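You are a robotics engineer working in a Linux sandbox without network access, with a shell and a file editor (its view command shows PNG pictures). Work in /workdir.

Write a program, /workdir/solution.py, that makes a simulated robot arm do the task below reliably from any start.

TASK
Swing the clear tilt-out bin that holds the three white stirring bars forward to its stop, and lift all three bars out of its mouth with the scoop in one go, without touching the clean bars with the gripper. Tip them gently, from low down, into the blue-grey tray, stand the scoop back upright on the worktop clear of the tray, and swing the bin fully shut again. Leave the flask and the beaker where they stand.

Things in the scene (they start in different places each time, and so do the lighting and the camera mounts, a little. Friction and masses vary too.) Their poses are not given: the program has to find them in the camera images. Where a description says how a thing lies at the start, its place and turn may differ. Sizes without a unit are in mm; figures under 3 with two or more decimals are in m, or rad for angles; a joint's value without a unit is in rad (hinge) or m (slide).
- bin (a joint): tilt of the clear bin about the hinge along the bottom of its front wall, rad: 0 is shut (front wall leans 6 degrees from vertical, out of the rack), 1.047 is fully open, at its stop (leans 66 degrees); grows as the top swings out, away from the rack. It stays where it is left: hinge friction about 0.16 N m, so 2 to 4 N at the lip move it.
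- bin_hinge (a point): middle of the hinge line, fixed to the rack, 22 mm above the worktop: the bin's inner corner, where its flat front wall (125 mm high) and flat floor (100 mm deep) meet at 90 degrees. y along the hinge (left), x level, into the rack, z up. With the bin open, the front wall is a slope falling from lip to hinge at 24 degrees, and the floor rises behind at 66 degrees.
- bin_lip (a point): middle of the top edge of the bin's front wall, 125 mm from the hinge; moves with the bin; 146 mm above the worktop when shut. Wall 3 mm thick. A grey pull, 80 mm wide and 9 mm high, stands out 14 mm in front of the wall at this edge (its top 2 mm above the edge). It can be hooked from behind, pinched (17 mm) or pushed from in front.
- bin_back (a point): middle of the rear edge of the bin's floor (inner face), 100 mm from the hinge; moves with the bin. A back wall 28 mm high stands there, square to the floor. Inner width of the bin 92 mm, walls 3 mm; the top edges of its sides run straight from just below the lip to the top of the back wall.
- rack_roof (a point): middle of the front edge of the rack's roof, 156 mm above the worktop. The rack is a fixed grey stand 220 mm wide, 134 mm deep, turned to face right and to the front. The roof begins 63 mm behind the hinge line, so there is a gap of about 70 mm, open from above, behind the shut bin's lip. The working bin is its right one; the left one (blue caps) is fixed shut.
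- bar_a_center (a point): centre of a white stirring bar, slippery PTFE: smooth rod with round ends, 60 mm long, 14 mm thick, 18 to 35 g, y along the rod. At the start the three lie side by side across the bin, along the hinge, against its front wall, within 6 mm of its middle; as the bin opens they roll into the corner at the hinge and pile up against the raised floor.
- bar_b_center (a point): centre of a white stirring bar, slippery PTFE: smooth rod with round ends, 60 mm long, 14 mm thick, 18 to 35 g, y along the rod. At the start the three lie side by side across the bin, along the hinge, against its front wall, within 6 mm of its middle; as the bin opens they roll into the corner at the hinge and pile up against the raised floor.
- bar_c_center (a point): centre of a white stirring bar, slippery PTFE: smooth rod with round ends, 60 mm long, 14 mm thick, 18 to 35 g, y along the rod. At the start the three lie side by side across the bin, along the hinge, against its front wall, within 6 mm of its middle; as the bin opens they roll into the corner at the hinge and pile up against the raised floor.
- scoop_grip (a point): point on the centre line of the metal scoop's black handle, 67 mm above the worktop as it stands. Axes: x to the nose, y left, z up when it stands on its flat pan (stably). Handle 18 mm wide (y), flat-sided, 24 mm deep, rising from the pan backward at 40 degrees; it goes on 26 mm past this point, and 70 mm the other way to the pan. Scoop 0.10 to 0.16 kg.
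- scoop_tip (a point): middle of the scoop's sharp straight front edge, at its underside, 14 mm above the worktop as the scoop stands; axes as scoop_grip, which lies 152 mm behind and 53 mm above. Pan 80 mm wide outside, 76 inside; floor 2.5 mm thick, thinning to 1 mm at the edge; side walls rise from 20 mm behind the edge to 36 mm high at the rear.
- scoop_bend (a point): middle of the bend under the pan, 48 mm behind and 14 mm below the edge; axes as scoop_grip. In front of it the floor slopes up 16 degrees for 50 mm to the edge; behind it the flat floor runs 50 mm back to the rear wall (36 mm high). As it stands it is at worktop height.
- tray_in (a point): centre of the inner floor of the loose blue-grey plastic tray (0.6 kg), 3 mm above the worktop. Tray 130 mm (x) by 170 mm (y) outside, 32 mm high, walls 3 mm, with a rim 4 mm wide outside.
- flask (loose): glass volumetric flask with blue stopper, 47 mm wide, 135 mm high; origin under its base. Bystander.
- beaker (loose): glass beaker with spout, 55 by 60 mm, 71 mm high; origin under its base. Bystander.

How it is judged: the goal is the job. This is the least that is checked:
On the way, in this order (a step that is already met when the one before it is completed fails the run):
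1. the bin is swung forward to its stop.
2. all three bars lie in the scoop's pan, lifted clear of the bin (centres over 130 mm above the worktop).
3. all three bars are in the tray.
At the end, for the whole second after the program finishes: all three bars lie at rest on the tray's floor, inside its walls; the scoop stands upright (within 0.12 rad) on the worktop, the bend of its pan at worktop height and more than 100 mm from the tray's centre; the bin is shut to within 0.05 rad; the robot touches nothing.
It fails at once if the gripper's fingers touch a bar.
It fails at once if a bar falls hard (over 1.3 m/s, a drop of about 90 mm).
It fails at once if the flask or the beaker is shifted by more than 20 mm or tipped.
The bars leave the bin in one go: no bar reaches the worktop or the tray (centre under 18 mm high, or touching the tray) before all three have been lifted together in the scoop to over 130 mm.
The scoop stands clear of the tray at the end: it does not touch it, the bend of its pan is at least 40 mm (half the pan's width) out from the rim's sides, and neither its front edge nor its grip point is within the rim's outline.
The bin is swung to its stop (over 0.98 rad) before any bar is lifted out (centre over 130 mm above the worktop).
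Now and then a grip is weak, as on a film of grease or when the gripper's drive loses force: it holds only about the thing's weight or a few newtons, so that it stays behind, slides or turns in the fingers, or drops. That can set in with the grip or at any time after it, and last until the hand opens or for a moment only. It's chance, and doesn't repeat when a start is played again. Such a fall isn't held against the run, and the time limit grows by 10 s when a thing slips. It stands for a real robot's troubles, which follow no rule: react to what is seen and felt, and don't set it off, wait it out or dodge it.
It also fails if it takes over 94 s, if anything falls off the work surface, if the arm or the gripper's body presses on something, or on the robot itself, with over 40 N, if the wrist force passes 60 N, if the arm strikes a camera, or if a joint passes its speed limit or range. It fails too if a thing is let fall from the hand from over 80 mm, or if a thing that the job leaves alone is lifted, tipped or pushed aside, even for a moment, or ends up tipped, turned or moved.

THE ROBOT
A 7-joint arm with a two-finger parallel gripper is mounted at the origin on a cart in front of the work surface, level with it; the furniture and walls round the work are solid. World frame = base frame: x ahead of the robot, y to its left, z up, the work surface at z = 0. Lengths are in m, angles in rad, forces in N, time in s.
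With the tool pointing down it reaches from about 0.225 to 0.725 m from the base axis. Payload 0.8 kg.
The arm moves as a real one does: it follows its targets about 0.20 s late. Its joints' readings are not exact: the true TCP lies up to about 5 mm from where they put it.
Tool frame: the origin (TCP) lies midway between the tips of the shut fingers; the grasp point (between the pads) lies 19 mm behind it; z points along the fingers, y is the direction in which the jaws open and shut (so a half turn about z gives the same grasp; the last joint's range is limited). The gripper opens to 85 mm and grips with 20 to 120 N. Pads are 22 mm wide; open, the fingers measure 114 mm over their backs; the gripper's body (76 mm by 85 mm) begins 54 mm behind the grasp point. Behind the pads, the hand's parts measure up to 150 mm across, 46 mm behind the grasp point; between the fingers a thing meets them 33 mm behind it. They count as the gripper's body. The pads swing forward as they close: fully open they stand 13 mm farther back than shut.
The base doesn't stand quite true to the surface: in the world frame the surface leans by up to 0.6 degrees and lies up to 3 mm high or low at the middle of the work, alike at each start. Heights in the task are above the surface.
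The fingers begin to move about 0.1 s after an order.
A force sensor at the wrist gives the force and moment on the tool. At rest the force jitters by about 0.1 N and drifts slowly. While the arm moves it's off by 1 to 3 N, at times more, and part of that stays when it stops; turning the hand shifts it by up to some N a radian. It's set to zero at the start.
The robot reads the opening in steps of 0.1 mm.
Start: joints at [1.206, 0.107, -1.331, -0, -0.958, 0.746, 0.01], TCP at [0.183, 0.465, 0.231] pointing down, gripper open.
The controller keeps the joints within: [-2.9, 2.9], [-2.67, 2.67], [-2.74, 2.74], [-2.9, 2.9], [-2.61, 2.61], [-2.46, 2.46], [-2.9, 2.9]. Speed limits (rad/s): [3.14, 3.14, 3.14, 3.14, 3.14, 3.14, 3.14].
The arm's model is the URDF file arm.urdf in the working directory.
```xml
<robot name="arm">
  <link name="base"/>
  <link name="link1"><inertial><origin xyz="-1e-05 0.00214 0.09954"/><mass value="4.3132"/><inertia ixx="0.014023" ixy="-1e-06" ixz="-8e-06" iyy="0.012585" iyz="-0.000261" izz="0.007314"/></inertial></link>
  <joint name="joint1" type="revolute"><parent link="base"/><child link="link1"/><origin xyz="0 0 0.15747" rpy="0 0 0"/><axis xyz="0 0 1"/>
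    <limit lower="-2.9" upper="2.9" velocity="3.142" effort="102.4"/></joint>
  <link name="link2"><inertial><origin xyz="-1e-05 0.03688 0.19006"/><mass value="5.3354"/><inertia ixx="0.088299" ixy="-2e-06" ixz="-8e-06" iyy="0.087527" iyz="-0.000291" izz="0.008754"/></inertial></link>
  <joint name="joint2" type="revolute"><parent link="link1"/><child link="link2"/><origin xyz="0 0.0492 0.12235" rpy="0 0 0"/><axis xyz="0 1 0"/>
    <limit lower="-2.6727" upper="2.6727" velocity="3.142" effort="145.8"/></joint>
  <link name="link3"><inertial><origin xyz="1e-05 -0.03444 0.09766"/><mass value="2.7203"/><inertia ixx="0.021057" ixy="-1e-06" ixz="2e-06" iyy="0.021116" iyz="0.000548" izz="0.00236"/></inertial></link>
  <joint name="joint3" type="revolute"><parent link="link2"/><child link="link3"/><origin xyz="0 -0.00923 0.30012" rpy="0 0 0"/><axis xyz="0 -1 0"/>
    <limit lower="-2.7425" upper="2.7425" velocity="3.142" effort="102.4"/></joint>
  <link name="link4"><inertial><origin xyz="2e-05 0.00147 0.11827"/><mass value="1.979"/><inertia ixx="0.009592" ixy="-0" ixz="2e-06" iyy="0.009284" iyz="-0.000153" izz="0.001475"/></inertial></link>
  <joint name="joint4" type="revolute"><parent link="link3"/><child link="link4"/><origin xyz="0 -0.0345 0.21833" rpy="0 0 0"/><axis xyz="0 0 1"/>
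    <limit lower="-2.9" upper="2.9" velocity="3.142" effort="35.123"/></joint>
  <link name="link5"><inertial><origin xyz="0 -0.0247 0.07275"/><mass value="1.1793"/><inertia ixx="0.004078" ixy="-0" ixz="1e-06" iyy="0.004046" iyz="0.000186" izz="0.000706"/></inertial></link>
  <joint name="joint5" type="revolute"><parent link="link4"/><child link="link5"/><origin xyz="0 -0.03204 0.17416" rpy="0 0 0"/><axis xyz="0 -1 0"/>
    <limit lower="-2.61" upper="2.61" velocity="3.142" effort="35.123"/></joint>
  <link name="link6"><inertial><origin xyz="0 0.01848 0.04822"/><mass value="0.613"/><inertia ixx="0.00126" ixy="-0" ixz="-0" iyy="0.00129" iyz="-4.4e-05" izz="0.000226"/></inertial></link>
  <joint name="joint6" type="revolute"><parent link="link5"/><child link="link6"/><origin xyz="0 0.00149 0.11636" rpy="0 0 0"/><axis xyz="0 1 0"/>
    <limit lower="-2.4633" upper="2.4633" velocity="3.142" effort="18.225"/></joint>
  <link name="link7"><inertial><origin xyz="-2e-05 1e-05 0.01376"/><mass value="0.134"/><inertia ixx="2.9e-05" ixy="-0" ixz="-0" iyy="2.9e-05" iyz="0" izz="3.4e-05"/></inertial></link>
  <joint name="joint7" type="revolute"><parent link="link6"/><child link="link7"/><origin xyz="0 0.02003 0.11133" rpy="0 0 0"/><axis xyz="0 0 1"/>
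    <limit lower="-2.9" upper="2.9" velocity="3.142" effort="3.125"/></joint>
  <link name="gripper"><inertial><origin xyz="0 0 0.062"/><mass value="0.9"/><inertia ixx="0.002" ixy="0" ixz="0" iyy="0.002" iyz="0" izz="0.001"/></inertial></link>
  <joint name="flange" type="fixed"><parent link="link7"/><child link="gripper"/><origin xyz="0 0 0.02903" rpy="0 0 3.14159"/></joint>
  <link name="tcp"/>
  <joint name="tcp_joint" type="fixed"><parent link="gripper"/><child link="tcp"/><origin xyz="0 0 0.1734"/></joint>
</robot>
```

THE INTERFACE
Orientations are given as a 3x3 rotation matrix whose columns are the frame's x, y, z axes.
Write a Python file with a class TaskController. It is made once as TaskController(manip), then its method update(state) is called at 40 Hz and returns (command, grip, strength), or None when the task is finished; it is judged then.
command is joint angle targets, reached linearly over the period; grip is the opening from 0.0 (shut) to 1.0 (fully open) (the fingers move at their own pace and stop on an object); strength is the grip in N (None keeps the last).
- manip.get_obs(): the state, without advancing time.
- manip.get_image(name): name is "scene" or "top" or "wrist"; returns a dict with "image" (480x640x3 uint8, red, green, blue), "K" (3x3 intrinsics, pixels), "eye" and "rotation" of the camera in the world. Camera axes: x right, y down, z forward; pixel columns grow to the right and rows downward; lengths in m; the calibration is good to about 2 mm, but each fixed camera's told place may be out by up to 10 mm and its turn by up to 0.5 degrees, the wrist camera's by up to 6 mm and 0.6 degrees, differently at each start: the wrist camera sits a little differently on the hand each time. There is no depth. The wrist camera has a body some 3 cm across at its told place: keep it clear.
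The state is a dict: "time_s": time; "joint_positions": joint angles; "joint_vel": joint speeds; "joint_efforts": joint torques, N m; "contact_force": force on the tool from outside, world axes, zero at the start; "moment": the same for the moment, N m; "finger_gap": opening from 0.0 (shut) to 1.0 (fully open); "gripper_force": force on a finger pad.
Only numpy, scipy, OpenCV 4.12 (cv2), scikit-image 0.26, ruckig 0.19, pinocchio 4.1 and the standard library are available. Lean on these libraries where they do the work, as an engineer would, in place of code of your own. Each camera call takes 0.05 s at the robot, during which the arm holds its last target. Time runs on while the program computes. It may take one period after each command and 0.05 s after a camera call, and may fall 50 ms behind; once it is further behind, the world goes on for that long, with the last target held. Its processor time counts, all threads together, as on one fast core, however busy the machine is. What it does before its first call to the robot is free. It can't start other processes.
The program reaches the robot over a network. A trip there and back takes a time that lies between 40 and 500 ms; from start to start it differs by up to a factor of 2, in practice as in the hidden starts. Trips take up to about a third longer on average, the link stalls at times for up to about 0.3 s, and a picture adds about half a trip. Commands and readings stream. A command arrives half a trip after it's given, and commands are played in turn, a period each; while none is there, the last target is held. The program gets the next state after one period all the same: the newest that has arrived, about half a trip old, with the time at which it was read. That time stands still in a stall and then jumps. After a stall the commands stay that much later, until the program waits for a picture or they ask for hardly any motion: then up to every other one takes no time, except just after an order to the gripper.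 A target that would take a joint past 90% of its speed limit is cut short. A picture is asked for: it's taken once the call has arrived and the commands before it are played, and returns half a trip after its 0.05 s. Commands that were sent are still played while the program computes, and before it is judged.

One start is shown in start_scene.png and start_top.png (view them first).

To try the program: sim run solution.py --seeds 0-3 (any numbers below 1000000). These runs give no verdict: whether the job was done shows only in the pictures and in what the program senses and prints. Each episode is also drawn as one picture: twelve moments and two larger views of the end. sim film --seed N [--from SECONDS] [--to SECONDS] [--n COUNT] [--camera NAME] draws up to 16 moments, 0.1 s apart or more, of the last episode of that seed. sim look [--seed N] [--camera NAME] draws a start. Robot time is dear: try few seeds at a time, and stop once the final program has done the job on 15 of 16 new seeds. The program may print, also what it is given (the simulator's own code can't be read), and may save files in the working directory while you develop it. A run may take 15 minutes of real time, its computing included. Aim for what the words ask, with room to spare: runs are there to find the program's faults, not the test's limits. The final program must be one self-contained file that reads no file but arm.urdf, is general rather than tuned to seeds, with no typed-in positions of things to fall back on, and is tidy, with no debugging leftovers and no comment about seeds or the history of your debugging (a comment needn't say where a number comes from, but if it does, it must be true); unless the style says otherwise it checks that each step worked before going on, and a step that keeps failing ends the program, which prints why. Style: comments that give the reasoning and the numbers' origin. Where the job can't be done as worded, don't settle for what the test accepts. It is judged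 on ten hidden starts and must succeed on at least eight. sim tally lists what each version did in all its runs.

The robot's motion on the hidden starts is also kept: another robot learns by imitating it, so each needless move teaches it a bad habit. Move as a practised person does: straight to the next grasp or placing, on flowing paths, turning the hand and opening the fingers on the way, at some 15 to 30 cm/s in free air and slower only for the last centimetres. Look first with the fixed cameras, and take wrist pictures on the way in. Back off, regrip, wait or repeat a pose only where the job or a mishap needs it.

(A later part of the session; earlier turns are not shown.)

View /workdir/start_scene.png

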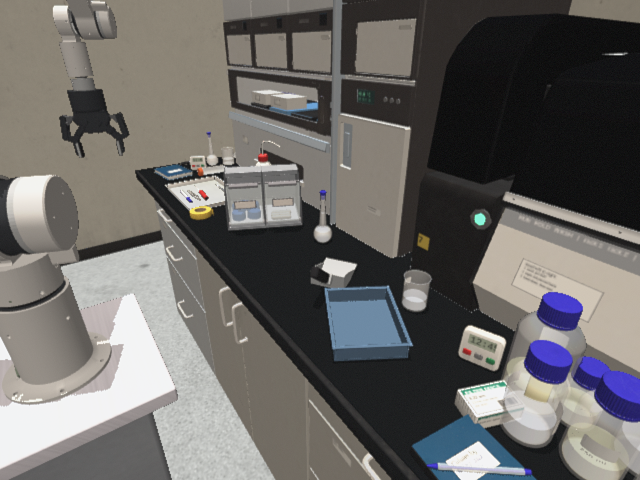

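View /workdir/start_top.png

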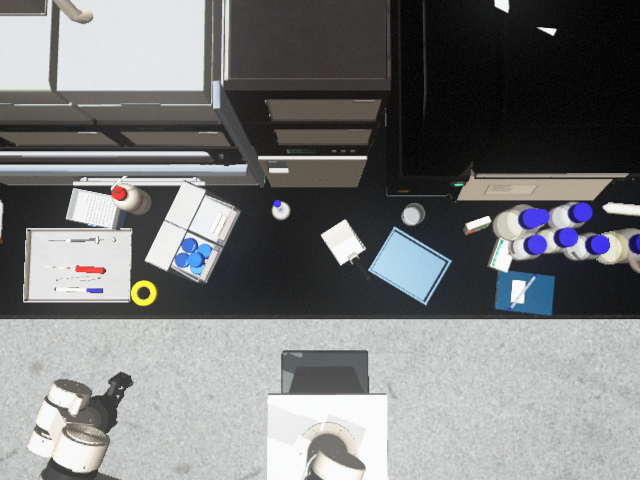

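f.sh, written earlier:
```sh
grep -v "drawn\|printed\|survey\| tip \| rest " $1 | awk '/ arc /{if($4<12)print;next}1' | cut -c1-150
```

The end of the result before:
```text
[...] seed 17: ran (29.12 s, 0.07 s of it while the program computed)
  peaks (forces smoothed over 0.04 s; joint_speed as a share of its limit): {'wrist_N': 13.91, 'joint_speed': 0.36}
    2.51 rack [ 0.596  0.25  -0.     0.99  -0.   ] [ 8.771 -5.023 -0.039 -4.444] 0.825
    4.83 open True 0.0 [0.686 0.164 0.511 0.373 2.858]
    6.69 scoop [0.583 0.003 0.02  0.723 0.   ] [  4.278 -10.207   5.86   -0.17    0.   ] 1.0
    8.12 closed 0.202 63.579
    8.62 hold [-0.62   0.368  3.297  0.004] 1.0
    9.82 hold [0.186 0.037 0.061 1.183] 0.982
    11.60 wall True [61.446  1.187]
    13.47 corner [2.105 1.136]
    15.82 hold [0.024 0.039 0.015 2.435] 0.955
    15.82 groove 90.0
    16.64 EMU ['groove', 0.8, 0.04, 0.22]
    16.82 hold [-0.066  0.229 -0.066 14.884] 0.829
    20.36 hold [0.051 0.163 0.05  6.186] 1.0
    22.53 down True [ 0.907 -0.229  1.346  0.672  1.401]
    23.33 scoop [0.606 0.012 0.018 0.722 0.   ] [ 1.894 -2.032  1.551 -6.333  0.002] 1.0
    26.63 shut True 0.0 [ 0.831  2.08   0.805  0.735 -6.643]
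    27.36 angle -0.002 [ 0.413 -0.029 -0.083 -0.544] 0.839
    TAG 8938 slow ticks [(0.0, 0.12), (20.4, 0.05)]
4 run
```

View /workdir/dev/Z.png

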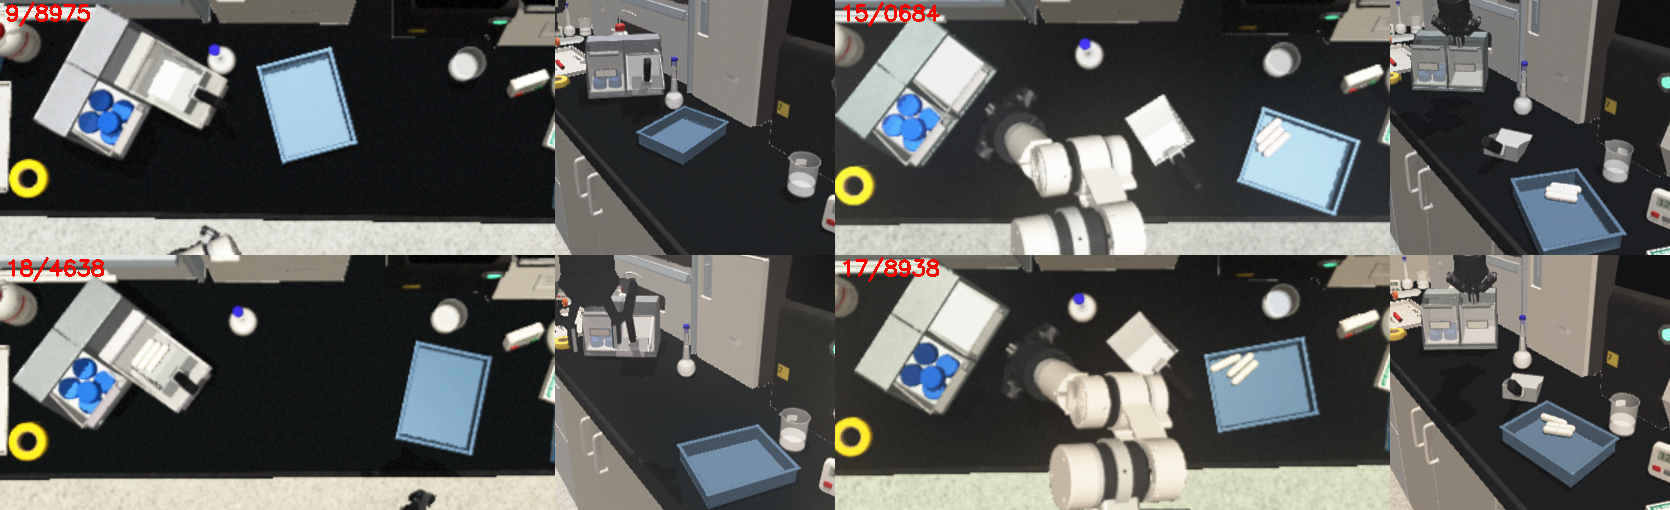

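```bash
cd /workdir && cat -n solution.py | sed -n 1,560p
```

```bash
cd /workdir && cat dev/log.py dev/f.sh dev/ends.py dev/emu.json; ls dev
```

```text
     1	"""Scoop three stirring bars out of a tilt-out bin and tip them into a tray."""
     2	import itertools
     3	from collections import deque
     4	from functools import partial
     5	from pathlib import Path
     6	
     7	import cv2
     8	import numpy as np
     9	import pinocchio as pin
    10	from scipy.spatial.transform import Rotation
    11	
    12	MM = 1e-3
    13	DT = 0.025
    14	UP = np.array([0.0, 0.0, 1.0])
    15	rad = np.radians
    16	
    17	
    18	class Failure(Exception):
    19	    """A step did not work and cannot be put right."""
    20	
    21	
    22	class Slip(Exception):
    23	    """The scoop is not in the hand as it should be."""
    24	
    25	
    26	def rz(angle):
    27	    c, s = np.cos(angle), np.sin(angle)
    28	    return np.array([[c, -s, 0], [s, c, 0], [0, 0, 1.0]])
    29	
    30	
    31	def ry(angle):
    32	    c, s = np.cos(angle), np.sin(angle)
    33	    return np.array([[c, 0, s], [0, 1.0, 0], [-s, 0, c]])
    34	
    35	
    36	def hand_axes(yaw, tilt):
    37	    """Tool axes with level jaws; `tilt` turns the fingers from straight down towards heading `yaw`."""
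    38	    return rz(yaw) @ ry(-tilt) @ np.diag([1.0, -1.0, -1.0])
    39	
    40	
    41	def to_world(pose, points):
    42	    """Place points of a thing that stands at pose (x, y, z, yaw)."""
    43	    return points @ rz(pose[3]).T + pose[:3]
    44	
    45	
    46	def on_scoop(pose, points):
    47	    """Place points of the scoop at pose (x, y, z, yaw, nose-down pitch)."""
    48	    return to_world(pose, points @ ry(pose[4]).T)
    49	
    50	
    51	def shifted(pose, offset):
    52	    return np.r_[pose[:3] + offset, pose[3:]]
    53	
    54	
    55	def to_local(pose, points):
    56	    return (points - pose[:3]) @ rz(pose[3])
    57	
    58	
    59	# ---------------------------------------------------------------- shapes
    60	# Rack frame: on the worktop under the hinge's middle, x into the rack, y to the left.
    61	
    62	BIN_OPEN = 1.047
    63	HINGE = np.array([0, 0, 22]) * MM
    64	
    65	
    66	def bin_axes(angle):
    67	    """Unit vectors up the bin's front wall and along its floor, both from the hinge."""
    68	    lean = angle + rad(6)
    69	    return np.array([-np.sin(lean), 0, np.cos(lean)]), np.array([np.cos(lean), 0, np.sin(lean)])
    70	
    71	
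    72	def bin_point(angle, up_wall, along_floor):
    73	    wall, floor = bin_axes(angle)
    74	    return HINGE + up_wall * wall + along_floor * floor
    75	
    76	
    77	class Edges:
    78	    """Straight edges of a thing (ends in mm), sampled every `step` mm.
    79	
    80	    An edge's sign is 1 if the picture is brighter to its left, -1 if darker, 0 if either.
    81	    `points` holds the samples and, for the edges' directions, the points 1 mm further on.
    82	    """
    83	
    84	    def __init__(self, step, *edges):
    85	        rows = []
    86	        for start, end, sign in edges:
    87	            start, end = np.array(start, float), np.array(end, float)
    88	            length = np.linalg.norm(end - start)
    89	            count = max(2, round(length / step))
    90	            for share in (np.arange(count) + 0.7) / (count + 0.4):
    91	                point = start + share * (end - start)
    92	                rows.append(np.r_[point * MM, (point + (end - start) / length) * MM, sign])
    93	        rows = np.array(rows)
    94	        self.points, self.signs = np.stack([rows[:, :3], rows[:, 3:6]]), rows[:, 6]
    95	
    96	
    97	def outline(*corners, sign=1):
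    98	    return [(a, b, sign) for a, b in zip(corners, corners[1:])]
    99	
   100	
   101	# Sizes that the task does not give were measured in wrist pictures: the rack runs from
   102	# y = -55 to 163 and x = -9.5 to 123, and its two bins are 107.7 mm apart.
   103	ROOF = outline((63, 163, 156), (63, -55.3, 156), (123, -55.3, 156), (123, 163, 156), (63, 163, 156))
   104	RACK_FROM_ABOVE = Edges(8, *ROOF[1:], (*ROOF[0][:2], 0), *outline((-9.5, 163, 0), (-9.5, -55.3, 0), (40, -55.3, 0)))
   105	RACK_ROOF = Edges(6, *ROOF)
   106	CAPS_IN_RACK = np.array([46, 107, 0]) * MM
   107	BIN_PITCH = 107.7 * MM
   108	# A bin in its own axes (along the floor, left, up the wall): the bright top edges of its
   109	# sides, the pull's front and the lip's back.
   110	BIN_EDGES = Edges(9, *[((12, y, 112.4), (100, y, 31.2), sign) for y, sign in ((49, -1), (46, 1), (-46, -1), (-49, 1))],
   111	                  *[((x, 36, z), (x, -36, z), 1) for x, z in ((-16.2, 127.5), (1, 126.5))])
   112	
   113	TRAY_RIM = Edges(8, *outline((69, 89, 32), (-69, 89, 32), (-69, -89, 32), (69, -89, 32), (69, 89, 32)))
   114	TRAY_OUTER = np.array([69, 89]) * MM
   115	TRAY_INNER = np.array([62, 82]) * MM
   116	TRAY_FLOOR, TRAY_HEIGHT = 3 * MM, 32 * MM
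   117	
   118	# Scoop frame: at the middle of its front edge, x to the nose; it stands with z = -14 mm on the worktop.
   119	SCOOP_STAND = 14 * MM
   120	SCOOP_BEND = np.array([-48, 0, -14]) * MM
   121	SCOOP_GRIP = np.array([-152, 0, 53]) * MM
   122	# The pan's upper outline as measured in wrist pictures, where its glare adds a third of a millimetre all round.
   123	PAN_SIDE = ((-98, 22), (-77.3, 20.3), (-18, -2.7), (0.35, 1))
   124	PAN_OUTLINE = outline((-98, -17, 22), *[(x, -40.35, z) for x, z in PAN_SIDE],
   125	                      *[(x, 40.35, z) for x, z in PAN_SIDE[::-1]], (-98, 17, 22))
   126	PAN_EDGES = Edges(3, *PAN_OUTLINE)
   127	SCOOP_FROM_ABOVE = Edges(6, *PAN_OUTLINE, *[((-120, y, 38), (-165, y, 75), 0) for y in (-9, 9)],
   128	                         ((-101, 14, 26), (-112, 14, 26), 1), ((-112, -14, 26), (-101, -14, 26), 1))
   129	# The clear marks on a scoop lying in the bin: where the black handle leaves its metal socket,
   130	# and the rear wall's top and bottom, whose spacing shows the pitch.
   131	SCOOP_REAR = Edges(2, ((-100.5, -6, 25.5), (-100.5, 6, 25.5), -1),
   132	                   ((-105, 9, 23), (-116, 9, 32), -1), ((-116, -9, 32), (-105, -9, 23), -1),
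   133	                   *[((-98, y + 14, z), (-98, y, z), sign) for y in (-35, 21) for z, sign in ((22, 1), (-14, 0))])
   134	PAN_UNDERSIDE = np.array([(x, y, z) for x, z in ((0, 0), (-24, -7), (-48, -14), (-65, -14), (-82, -14), (-100, -14))
   135	                          for y in (-40, 0, 40)]) * MM
   136	SCOOP_HULL = np.vstack([PAN_UNDERSIDE, np.array([(-112, 0, 2), (-135, 0, 23), (-160, 0, 44), (-182, 0, 62)]) * MM])
   137	
   138	# Tool frame. The wrist camera's told mount, and points that outline the hand and that camera.
   139	CAMERA_PLACE = np.array([82.85, -19.03, -142.32]) * MM
   140	CAMERA_AXES = Rotation.from_rotvec([-0.25385, -0.25527, 1.55396]).as_matrix()
   141	HAND_HULL = np.array([(x, y * half_y, z) for half_x, half_y, z in
   142	                      ((11, 20, 0), (18, 57, -46), (18, 62, -69), (18, 66, -92), (38, 43, -75), (38, 43, -160))
   143	                      for x in (-half_x, half_x) for y in (-1, 0, 1)] + [(98, -19, -130)]) * MM
   144	# The fully open pads as the wrist camera sees them; the inner faces are 85 mm apart, the
   145	# rest was measured in its pictures.
   146	PAD_EDGES = Edges(2, ((8.5, -47.7, -14.5), (8.5, -43.5, -14.5), 1), ((8.5, 43.2, -14.5), (8.5, 44.6, -14.5), 1),
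   147	                  ((9, -42.5, -14.5), (-11, -42.5, -14.5), 1), ((-10, 42.5, -14.5), (8, 42.5, -14.5), 1),
   148	                  ((-11, 42.5, -39), (-11, 42.5, -17), 1),
   149	                  ((11, -43.6, -18), (11, -43.6, -49), -1), ((11, 43.6, -18), (11, 43.6, -49), 1),
   150	                  ((11, -48.7, -27), (11, -48.7, -49), 1), ((11, 48.7, -33), (11, 48.7, -49), -1))
   151	PAD_HALF_WIDTH = 11 * MM
   152	GRASP_POINT = np.array([0, 0, -19]) * MM
   153	
   154	
   155	# ---------------------------------------------------------------- vision
   156	
   157	class View:
   158	    """A picture with its camera. `shift` corrects the told place, in the camera's axes."""
   159	
   160	    def __init__(self, shot, shift=(0, 0, 0)):
   161	        self.rgb, self.K, self.axes = shot["image"], np.asarray(shot["K"]), np.asarray(shot["rotation"])
   162	        self.eye = np.asarray(shot["eye"]) + self.axes @ shift
   163	        self.grey = cv2.GaussianBlur(cv2.cvtColor(self.rgb, cv2.COLOR_RGB2GRAY).astype(np.float32), (0, 0), 0.7)
   164	
   165	    def project(self, points):
   166	        rays = (points - self.eye) @ (self.axes @ self.K.T)
   167	        return rays[..., :2] / np.maximum(rays[..., 2:], 1e-3)
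   168	
   169	    def on_plane(self, pixel, height):
   170	        ray = self.axes @ np.linalg.solve(self.K, np.r_[pixel, 1])
   171	        return self.eye + ray * (height - self.eye[2]) / ray[2]
   172	
   173	    @staticmethod
   174	    def sample(image, pixels):
   175	        flat = pixels.astype(np.float32).reshape(len(pixels), -1, 2)
   176	        values = cv2.remap(image, flat, None, cv2.INTER_LINEAR, borderMode=cv2.BORDER_REPLICATE)
   177	        return values.reshape(pixels.shape[:-1] + image.shape[2:])
   178	
   179	    def edge_pixels(self, points):
   180	        """Pixels of edge samples, and the unit normals to the edges' left."""
   181	        pixels = self.project(points)
   182	        along = pixels[..., 1, :, :] - pixels[..., 0, :, :]
   183	        along /= np.linalg.norm(along, axis=-1, keepdims=True) + 1e-9
   184	        return pixels[..., 0, :, :], along[..., ::-1] * [1, -1]
   185	
   186	    def contrast(self, pixels, across, signs):
   187	        step = self.sample(self.grey, pixels + across) - self.sample(self.grey, pixels - across)
   188	        return np.where(signs == 0, np.abs(step), step * signs)
   189	
   190	    def search(self, place, signs, candidates, gap):
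   191	        """The candidate whose edges, `place(candidate)`, part bright from dark best across +-`gap` pixels."""
   192	        pixels, normals = self.edge_pixels(np.array([place(c) for c in candidates]))
   193	        scores = np.tanh(self.contrast(pixels, gap * normals, signs) / 25).mean(1)
   194	        return np.array(candidates[scores.argmax()], float)
   195	
   196	    def fit(self, place, signs, start, spread, reaches):
   197	        """Pull the edges `place(x)` on to the picture's, looking `reaches` pixels to each side in turn.
   198	
   199	        Robust Gauss-Newton; `spread` says how far each parameter may be from `start`.
   200	        Returns x and the share of the samples in view that then lie on an edge.
   201	        """
   202	        x, spread = np.array(start, float), np.array(spread, float)
   203	        for reach in reaches:
   204	            pixels, normals = self.edge_pixels(place(x))
   205	            offsets = np.arange(-reach - 1, reach + 1.1, 0.5)
   206	            profile = self.contrast(pixels[:, None] + normals[:, None] * offsets[:, None],
   207	                                    0.8 * normals[:, None], signs[:, None])
   208	            inner = profile[:, 1:-1]
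   209	            peaks = (inner >= profile[:, :-2]) & (inner > profile[:, 2:]) & (inner > 4)
   210	            best = (peaks * np.sqrt(np.abs(inner)) * np.exp(-(offsets[1:-1] / reach) ** 2)).argmax(1) + 1
   211	            before, top, after = (profile[np.arange(len(best)), best + k] for k in (-1, 0, 1))
   212	            in_view = ((pixels > 2) & (pixels < np.array(self.grey.shape[::-1]) - 3)).all(1)
   213	            found = peaks.any(1) & in_view
   214	            shifts = found * (offsets[best] + 0.25 * (after - before) / np.maximum(2 * top - before - after, 1e-3))
   215	            slopes = np.column_stack([((self.project(place(x + nudge)[0]) - pixels) * normals).sum(1) / 0.01
   216	                                      for nudge in np.diag(0.01 * spread)])
   217	            step = np.zeros(len(x))
   218	            for _ in range(4):
   219	                weights = found * np.clip(top / 15, 0, 1) / (1 + ((shifts - slopes @ step) / (0.3 * reach)) ** 2)
   220	                step = np.linalg.solve(slopes.T * weights @ slopes + np.eye(len(x)),
   221	                                       slopes.T @ (weights * shifts) + (start - x) / spread)
   222	            x = x + step * spread
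   223	        hits = found & (np.abs(shifts - slopes @ step) < 1.2)
   224	        return x, hits.sum() / max(in_view.sum(), 0.5 * len(hits))
   225	
   226	    def blobs(self, mask, height, least, most):
   227	        """Centres, on the worktop, of the mask's blobs at `height` that cover `least` to `most` square mm."""
   228	        _, _, stats, centres = cv2.connectedComponentsWithStats(mask)
   229	        areas = stats[1:, cv2.CC_STAT_AREA] * ((self.eye[2] - height) / self.K[0, 0] / MM) ** 2
   230	        return [self.on_plane(c, height) * [1, 1, 0] for c in centres[1:][(areas > least) & (areas < most)]]
   231	
   232	
   233	def grid(*axes):
   234	    return np.array(list(itertools.product(*axes)))
   235	
   236	
   237	def find_camera_shift(shot):
   238	    """How far the wrist camera sits from its told place, from where it sees the open pads."""
   239	    view = View({**shot, "eye": CAMERA_PLACE, "rotation": CAMERA_AXES})
   240	
   241	    def place(shift):
   242	        return PAD_EDGES.points - CAMERA_AXES @ shift
   243	
   244	    steps = np.arange(-7.5, 8, 1.5) * MM
   245	    shift = view.search(place, PAD_EDGES.signs, grid(steps, steps, steps[1::2]), 2)
   246	    shift, quality = view.fit(place, PAD_EDGES.signs, shift, [5 * MM] * 3, (5, 4, 3, 2))
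   247	    if quality < 0.5:
   248	        raise Failure("the wrist camera does not see the finger pads")
   249	    return shift
   250	
   251	
   252	def find_from_above(view, name, edges, centres, anchor, yaws, spread, height=0.0):
   253	    """Pose of the thing whose point `anchor` lies within about `spread` of one of the blob centres."""
   254	    def place(pose):
   255	        return to_world(pose, edges.points)
   256	
   257	    steps = np.linspace(-spread, spread, 3)
   258	    offsets = anchor + grid(steps, steps, [0])
   259	    candidates = [np.r_[point + height * UP, yaw] for centre in centres for yaw in yaws
   260	                  for point in centre - offsets @ rz(yaw).T]
   261	    if candidates:
   262	        pose = view.search(place, edges.signs, candidates, 2.5)
   263	        pose, quality = view.fit(place, edges.signs, pose, [0.02, 0.02, 1e-4, 0.1], (4, 3, 2, 2))
   264	        if quality > 0.5:
   265	            pose[3] = (pose[3] + np.pi) % (2 * np.pi) - np.pi
   266	            return pose
   267	    raise Failure(f"the top camera does not show the {name}")
   268	
   269	
   270	def bright_mask(rgb):
   271	    """What stands out from the black worktop."""
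   272	    return (rgb.max(2) > 85).astype(np.uint8)
   273	
   274	
   275	def find_rack(view):
   276	    caps = cv2.inRange(cv2.cvtColor(view.rgb, cv2.COLOR_RGB2HSV), (100, 140, 70), (116, 255, 255))
   277	    caps = cv2.morphologyEx(caps, cv2.MORPH_CLOSE, np.ones((5, 5)))
   278	    # It faces right and to the front, so its x axis points left and away.
   279	    return find_from_above(view, "rack", RACK_FROM_ABOVE, view.blobs(caps, 0.05, 2000, 9000), CAPS_IN_RACK,
   280	                           rad(np.arange(0, 110, 3)), 6 * MM)
   281	
   282	
   283	def tray_mask(rgb):
   284	    return cv2.inRange(cv2.cvtColor(rgb, cv2.COLOR_RGB2HSV), (92, 28, 70), (116, 175, 255))
   285	
   286	
   287	def find_tray(view):
   288	    mask = cv2.morphologyEx(tray_mask(view.rgb), cv2.MORPH_CLOSE, np.ones((5, 5)))
   289	    mask = cv2.morphologyEx(mask, cv2.MORPH_OPEN, np.ones((9, 9)))
   290	    return find_from_above(view, "tray", TRAY_RIM, view.blobs(mask, TRAY_HEIGHT, 14000, 32000), np.zeros(3),
   291	                           rad(np.arange(-90, 90, 4)), 6 * MM)
   292	
   293	
   294	def find_scoop(view):
   295	    # The opening parts the pan from a round neighbour that touches it in the picture.
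   296	    mask = cv2.morphologyEx(bright_mask(view.rgb) & ~tray_mask(view.rgb), cv2.MORPH_CLOSE, np.ones((3, 3)))
   297	    mask = cv2.morphologyEx(mask, cv2.MORPH_OPEN, cv2.getStructuringElement(cv2.MORPH_ELLIPSE, (19, 19)))
   298	    pose = find_from_above(view, "scoop", SCOOP_FROM_ABOVE, view.blobs(mask, 0.02, 4500, 11000),
   299	                           np.array([-50, 0, 0]) * MM, rad(np.arange(-180, 180, 6)), 4 * MM, SCOOP_STAND)
   300	    return np.r_[pose, 0]
   301	
   302	
   303	def bars_in_tray(view, tray):
   304	    """The white area on the tray's floor, in bars (60 by 14 mm, round ends)."""
   305	    floor = to_world(tray, grid(np.arange(-60, 61), np.arange(-80, 81), [10]) * MM)
   306	    colours = view.sample(view.rgb, view.project(floor).reshape(121, -1, 2))
   307	    return (bright_mask(colours) & ~tray_mask(colours)).sum() / 800
   308	
   309	
   310	def rack_edges(x):
   311	    """Edges of the rack at pose x[:4] with the working bin at angle x[4]."""
   312	    bins = [BIN_EDGES.points @ ry(-angle - rad(6)).T + HINGE + [0, y, 0] for angle, y in ((0, BIN_PITCH), (x[4], 0))]
   313	    return to_world(x, np.concatenate([RACK_ROOF.points, *bins], axis=1))
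   314	
   315	
   316	RACK_SIGNS = np.r_[RACK_ROOF.signs, BIN_EDGES.signs, BIN_EDGES.signs]
   317	
   318	
   319	def groove_depth(view, place):
   320	    """Darkness, in grey levels, of the groove between the second and third bar from the pan's rear wall.
   321	
   322	    Two bars reach 28 mm from that wall, and their one groove lies behind the part searched. Each
   323	    line along the pan is judged alone, because the bars may lie askew.
   324	    """
   325	    lines = grid(np.arange(-14, 15, 2), np.arange(-88, -4, 0.5), [-4])[:, [1, 0, 2]].reshape(15, -1, 3) * MM
   326	    blue = cv2.blur(view.sample(view.rgb, view.project(place(lines)))[..., 2], (3, 1))
   327	    grooves = cv2.morphologyEx(blue, cv2.MORPH_BLACKHAT, np.ones((1, 17)))
   328	    return np.median(grooves[:, lines[0, :, 0] > -73 * MM].max(1))
   329	
   330	
   331	# ---------------------------------------------------------------- free space
   332	
   333	class Surroundings:
   334	    """Distances to the things on the worktop, mapped from the top picture in a few layers of given height."""
   335	
   336	    CELL = 4 * MM
   337	    ORIGIN = np.array([0.0, -0.7])
   338	    SHAPE = (225, 350)
   339	
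   340	    def __init__(self, view, rack, tray, scoop):
   341	        self.cells = np.dstack([*np.indices(self.SHAPE) * self.CELL + self.ORIGIN[:, None, None], np.zeros(self.SHAPE)])
   342	        self.layers = {}
   343	        self.offset = np.zeros(3)  # the top camera's error, once the wrist camera has shown it
   344	
   345	        unknown = bright_mask(view.rgb)
   346	        for pose, low, high in ((rack, (-36, -62, 0), (130, 170, 156)), (tray, (-74, -94, 0), (74, 94, 32)),
   347	                                (scoop, (-105, -45, -14), (5, 45, 22)), (scoop, (-190, -19, 0), (-95, 19, 80))):
   348	            corners = view.project(to_world(pose, grid(*zip(low, high)) * MM))
   349	            cv2.fillConvexPoly(unknown, cv2.convexHull(corners.round().astype(np.int32)), 0)
   350	        other = view.sample(cv2.morphologyEx(unknown, cv2.MORPH_OPEN, np.ones((3, 3))), view.project(self.cells)) > 0
   351	
   352	        # The worktop begins after the last row of bright floor before the scoop.
   353	        first_row = np.flatnonzero(other[:self.cell(scoop)[0]].mean(1) > 0.7)[-1] + 3
   354	        self.front = self.cells[first_row - 1, 0, 0]
   355	        other[:first_row] = False
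   356	
   357	        # Small blobs are glassware and the like, no taller than the beaker but for the flask's neck.
   358	        _, labels, stats, _ = cv2.connectedComponentsWithStats(other.astype(np.uint8))
   359	        small = other & (stats[:, 2:4].max(1) * self.CELL < 0.1)[labels]
   360	        neck = np.zeros(self.SHAPE, bool)
   361	        stoppers = cv2.inRange(cv2.cvtColor(view.rgb, cv2.COLOR_RGB2HSV), (112, 120, 90), (135, 255, 255))
   362	        for centre in view.blobs(stoppers, 0.13, 120, 700):
   363	            if to_local(rack, centre)[0] < 0.03 and np.linalg.norm(centre - rack[:3]) < 0.7:
   364	                neck |= np.linalg.norm(self.cells - centre, axis=2) < 12 * MM
   365	
   366	        # A dark instrument behind the work looks like worktop, so nothing far beyond the loose things counts as free.
   367	        in_tray = self.box(tray, (-69, -89), (69, 89))
   368	        loose = neck | in_tray | self.box(scoop, (-100, -40), (0, 40))
   369	        beyond = self.cells[..., 0] > max(self.cells[loose][:, 0].max() + 0.03, rack[0] + 0.07)
   370	
   371	        self.put("tall", 1.0, other & ~small | beyond)
   372	        self.put("flask", 0.14, neck)
   373	        self.put("low", 0.075, small)
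   374	        self.put("tray", TRAY_HEIGHT, in_tray)
   375	        self.put("rack", 0.156, self.box(rack, (20, -56), (124, 164)) | self.box(rack, (-30, 56), (124, 164)))
   376	        self.put("bin", 0.075, self.box(rack, (-125, -50), (20, 50)))
   377	
   378	    def box(self, pose, low, high):
   379	        local = to_local(pose, self.cells + self.offset)[..., :2] / MM
   380	        return ((local > low) & (local < high)).all(2)
   381	
   382	    def put(self, name, height, mask):
   383	        self.layers[name] = height, cv2.distanceTransform((~mask).astype(np.uint8), cv2.DIST_L2, 5) * self.CELL
   384	
   385	    def put_scoop(self, pose):
   386	        self.put("scoop", 0.093, self.box(pose, (-182, -10), (-100, 10)) | self.box(pose, (-100, -40), (-30, 40)))
   387	
   388	    def cell(self, points):
   389	        index = ((points[..., :2] - self.ORIGIN) / self.CELL + 0.5).astype(int)
   390	        return np.clip(index[..., 0], 0, self.SHAPE[0] - 1), np.clip(index[..., 1], 0, self.SHAPE[1] - 1)
   391	
   392	    def clearance(self, points, ignore=("scoop",)):
   393	        points = points - self.offset
   394	        cell = self.cell(points)
   395	        return np.sqrt(np.min([distance[cell] ** 2 + np.maximum(points[..., 2] - height, 0) ** 2
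   396	                               for name, (height, distance) in self.layers.items() if name not in ignore], axis=0))
   397	
   398	
   399	def hull_at(poses, hull):
   400	    """World points of a tool-frame hull at hand poses (..., 5)."""
   401	    yaw, tilt = poses[..., 3, None], poses[..., 4, None]
   402	    ahead = hull[:, 0] * np.cos(tilt) + hull[:, 2] * np.sin(tilt)
   403	    rise = hull[:, 0] * np.sin(tilt) - hull[:, 2] * np.cos(tilt)
   404	    return poses[..., None, :3] + np.stack([ahead * np.cos(yaw) + hull[:, 1] * np.sin(yaw),
   405	                                            ahead * np.sin(yaw) - hull[:, 1] * np.cos(yaw), rise], -1)
   406	
   407	
   408	def bezier(controls, count):
   409	    t = np.linspace(0, 1, count)[:, None]
   410	    return np.hstack([(1 - t) ** 3, 3 * t * (1 - t) ** 2, 3 * t ** 2 * (1 - t), t ** 3]) @ controls
   411	
   412	
   413	# ---------------------------------------------------------------- arm
   414	
   415	class Arm:
   416	    """Kinematics for hand poses (x, y, z of the TCP, yaw, tilt)."""
   417	
   418	    def __init__(self):
   419	        urdf = Path("arm.urdf")
   420	        self.model = pin.buildModelFromUrdf(str(urdf if urdf.exists() else Path(__file__).with_name("arm.urdf")))
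   421	        self.data = self.model.createData()
   422	        self.tcp = self.model.getFrameId("tcp")
   423	
   424	    def frame(self, joints):
   425	        pin.framesForwardKinematics(self.model, self.data, np.asarray(joints))
   426	        return self.data.oMf[self.tcp].translation.copy(), self.data.oMf[self.tcp].rotation.copy()
   427	
   428	    def pose(self, joints):
   429	        point, axes = self.frame(joints)
   430	        return np.r_[point, np.arctan2(axes[0, 1], -axes[1, 1]), np.arctan2(axes[2, 0], -axes[2, 2])]
   431	
   432	    def velocity(self, state):
   433	        jacobian = pin.computeFrameJacobian(self.model, self.data, np.asarray(state["joint_positions"]), self.tcp)
   434	        return jacobian[:3] @ state["joint_vel"]
   435	
   436	    def solve(self, pose, joints, ease):
   437	        """Joints near `joints` that give `pose`. The spare freedom eases the two wrist bends towards equal shares."""
   438	        goal = hand_axes(*pose[3:])
   439	        drift = np.zeros(7)
   440	        drift[4:6] = -ease * (joints[4] + joints[5] + 0.2)
   441	        for _ in range(3):
   442	            point, axes = self.frame(joints)
   443	            error = np.r_[pose[:3] - point, pin.log3(goal @ axes.T)]
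   444	            jacobian = pin.computeFrameJacobian(self.model, self.data, joints, self.tcp, pin.LOCAL_WORLD_ALIGNED)
   445	            joints = joints + drift + jacobian.T @ np.linalg.solve(jacobian @ jacobian.T + 1e-5 * np.eye(6),
   446	                                                                   error - jacobian @ drift)
   447	            drift[:] = 0
   448	        return np.clip(joints, self.model.lowerPositionLimit + 0.03, self.model.upperPositionLimit - 0.03)
   449	
   450	
   451	class Hold:
   452	    """How the scoop sits in the hand: its front edge in the tool frame, and the hand's tilt when it is level."""
   453	
   454	    def __init__(self, tip, tilt):
   455	        self.tip, self.tilt = np.array(tip), tilt
   456	
   457	    def in_tool(self, points):
   458	        return points @ hand_axes(0, self.tilt) + self.tip
   459	
   460	    def hand(self, tip, yaw, pitch):
   461	        """The hand pose that puts the front edge at `tip`, the nose `pitch` down."""
   462	        return np.r_[tip - hand_axes(yaw, self.tilt - pitch) @ self.tip, yaw, self.tilt - pitch]
   463	
   464	    def tip_at(self, hand):
   465	        return hand[:3] + hand_axes(*hand[3:]) @ self.tip
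   466	
   467	    def turned(self, angle):
   468	        """The hold after the nose has dropped by `angle` about the grasp point."""
   469	        return Hold(GRASP_POINT + ry(-angle) @ (self.tip - GRASP_POINT), self.tilt + angle)
   470	
   471	    def hull(self):
   472	        return np.vstack([HAND_HULL, self.in_tool(SCOOP_HULL)])
   473	
   474	
   475	# ---------------------------------------------------------------- the job
   476	
   477	LAG = 0.45             # from aiming somewhere to reading the arm there: smoothing, network and servo
   478	FREE_SPEED = 0.28
   479	ACCELERATION = 0.7     # 4 degrees' worth of gravity: the bars stay at the back of the pan
   480	TURN_RADIUS = 0.2      # a turn of the hand counts as this much travel per radian
   481	SMOOTHING = np.hanning(12)[1:-1] / np.hanning(12).sum()
   482	HAND_TILT = 0.5        # fingers lean ahead, which keeps the wrist away from the instruments and the work in view
   483	DIG_PITCH = rad(44)    # 40 degrees lays the pan's nose flat on the open bin's wall; 4 more put only its edge there
   484	CARRY_PITCH = rad(-8)
   485	POUR_PITCH = rad(38)
   486	HANDLE_OPENING = 0.6
   487	GRIP_FORCE = 120
   488	WEAK_GRIP = 40
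   489	MAX_FORCE = 25
   490	MARGIN = 0.025
   491	LOOK_SPEED = 0.1       # faster than this, wrist pictures in dim light blur by several pixels
   492	GROOVE = 20
   493	HANGING = rad(65)      # a scoop that is free to turn hangs with its nose down by less than this
   494	
   495	
   496	class TaskController:
   497	    def __init__(self, manip):
   498	        self.manip = manip
   499	        self.arm = Arm()
   500	        self.state = manip.get_obs()
   501	        self.joints = np.array(self.state["joint_positions"])
   502	        self.aim = self.arm.pose(self.joints)
   503	        self.recent = deque([self.aim] * len(SMOOTHING), len(SMOOTHING))
   504	        self.speed = 0.0
   505	        self.stale = 0
   506	        self.opening, self.strength = 1.0, 40
   507	        self.wrenches = deque(maxlen=3)
   508	        self.hold = None
   509	        self.refuge = None
   510	        self.astray = self.recovering = False
   511	        self.bars = "bin"
   512	        self.steps = self.run()
   513	
   514	    def update(self, state):
   515	        self.stale = self.stale + 1 if state["time_s"] == self.state["time_s"] else 0
   516	        self.state = state
   517	        self.wrenches.append(np.r_[state["contact_force"], state["moment"]])
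   518	        try:
   519	            next(self.steps)
   520	        except StopIteration:
   521	            return None
   522	        except Failure as failure:
   523	            print(f"Stopped at {state['time_s']:.1f} s: {failure}")
   524	            return None
   525	        self.recent.append(self.aim)
   526	        self.joints = self.arm.solve(SMOOTHING @ np.array(self.recent), self.joints, 0.1 * self.speed)
   527	        return self.joints, self.opening, self.strength
   528	
   529	    def note(self, *a):
   530	        pass
   531	
   532	    def run(self):
   533	        self.survey()
   534	        yield from self.open_bin()
   535	        for _ in range(5):
   536	            try:
   537	                yield from self.take_scoop()
   538	                if self.bars == "bin":
   539	                    yield from self.scoop_bars()
   540	                    yield from self.pour(leave=-rz(self.rack[3])[:, 0])
   541	                elif self.bars == "scoop":
   542	                    yield from self.pour(leave=UP)
   543	                yield from self.stand_scoop()
   544	                break
   545	            except Slip as slip:
   546	                print(f"{self.state['time_s']:.1f} s: {slip}")
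   547	                yield from self.recover()
   548	                if self.bars == "tray" and self.stands_clear():
   549	                    break
   550	        else:
   551	            raise Failure("the scoop keeps slipping")
   552	        yield from self.shut_bin()
   553	
   554	    # ---- motion
   555	
   556	    def hand(self):
   557	        return self.arm.pose(self.state["joint_positions"])
   558	
   559	    def felt(self):
   560	        return np.mean(self.wrenches, axis=0)
```

```text
import sys,pickle,time,traceback;sys.path.insert(0,'/workdir')
import numpy as np, solution as S
np.set_printoptions(suppress=True,precision=3,linewidth=200)
import os,json
EMU=json.load(open('/workdir/dev/emu.json')) if os.path.exists('/workdir/dev/emu.json') else None
class M:
    def __init__(s,m): s.m=m;s.im=[];s.c=None
    def get_obs(s): return s.m.get_obs()
    def get_image(s,n):
        r=s.m.get_image(n);s.im.append((n,s.c.state['time_s'],r,sys._getframe(2).f_code.co_name,{k:np.copy(v) if isinstance(v,np.ndarray) else v for k,v in vars(s.c).items() if k in('rack','scoop','tray','camera_shift')},(s.c.hold.tip,s.c.hold.tilt) if getattr(s.c,'hold',None) else None));return r
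class TaskController(S.TaskController):
    def __init__(s,m):
        s.M=M(m);s.M.c=s;s.log=[];s.notes=[];super().__init__(s.M)
    def note(s,*a):
        s.notes.append((s.state['time_s'],a));print(f"{s.state['time_s']:.2f}",*[round(x,3) if isinstance(x,float) else x for x in a])
    def update(s,st):
        t=time.process_time()
        try: r=super().update(st)
        except Exception: traceback.print_exc(file=sys.stdout);r=None
        if r is not None and EMU: r=s.emu(r)
        s.log.append((st,s.joints.copy(),s.opening,time.process_time()-t))
        if len(s.log)%80==0 and 0: pass
        if r is None:
            s.M.get_image('top');s.M.get_image('scene')
            tag='%04d'%(int(abs(s.M.im[0][2]['eye'][:2]).sum()*1e6)%10000);print('TAG',tag,'slow ticks',[(round(l[0]['time_s'],1),round(l[3],2)) for l in s.log if l[3]>.04])
            pickle.dump((s.log,s.M.im,s.notes),open(f'/workdir/dev/data/r{tag}.pkl','wb'))
        return r

    def emu(s,r):
        if not hasattr(s,'e'):
            s.e=EMU[int(abs(s.M.im[0][2]['eye'][:2]).sum()*1e6)%len(EMU)] if isinstance(EMU,list) else EMU.get('%04d'%(int(abs(s.M.im[0][2]['eye'][:2]).sum()*1e6)%10000));s.done=False
        if not s.e or s.done: return r
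        key,delay,dur,op=s.e;t0=[t for t,a in s.notes if a[0]==key]
        if not t0 or s.state['time_s']<t0[0]+delay: return r
        if not hasattr(s,'said'): s.said=1;print(f"{s.state['time_s']:.2f} EMU",s.e)
        if s.state['time_s']>t0[0]+delay+dur or r[1]>.3: s.done=True;return r
        return r[0],op,20
grep -v "drawn\|printed\|survey\| tip \| rest " $1 | awk '/ arc /{if($4<12)print;next}1' | cut -c1-150
import sys,pickle,re;sys.path.insert(0,'.');sys.path.insert(0,'dev')
from solution import *
from vis import mont
txt=open(sys.argv[1]).read();L=[]
for seed,tag in re.findall(r'seed (\d+): .*?TAG (\d+)',txt,re.S):
    log,im,notes=pickle.load(open(f'dev/data/r{tag}.pkl','rb'))
    a=cv2.resize(im[-2][2]['image'][165:335,130:500],None,fx=1.5,fy=1.5);b=cv2.resize(im[-1][2]['image'][145:400,200:480],(280,255))
    I=np.hstack([a,b]);cv2.putText(I,f'{seed}/{tag}',(5,20),0,.7,(255,0,0),2);L.append(I)
mont(L,2,'dev/Z.png')
{"8975":["corner",1.3,99,0.215],"0684":["wall",0.5,99,0.211],"4638":["corner",2.2,99,0.212],"8938":["groove",0.8,0.04,0.22]}
S.png
T0.png
T1.png
W.png
Z.png
base.py
cap.py
data
emu.json
ends.py
ex1.py
f.sh
log.py
mont.py
o1.txt
show.py
sig.py
t1.py
t2.py
t3.py
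t4.py
t5.py
t6.py
t7.py
vis.py
z.py
```

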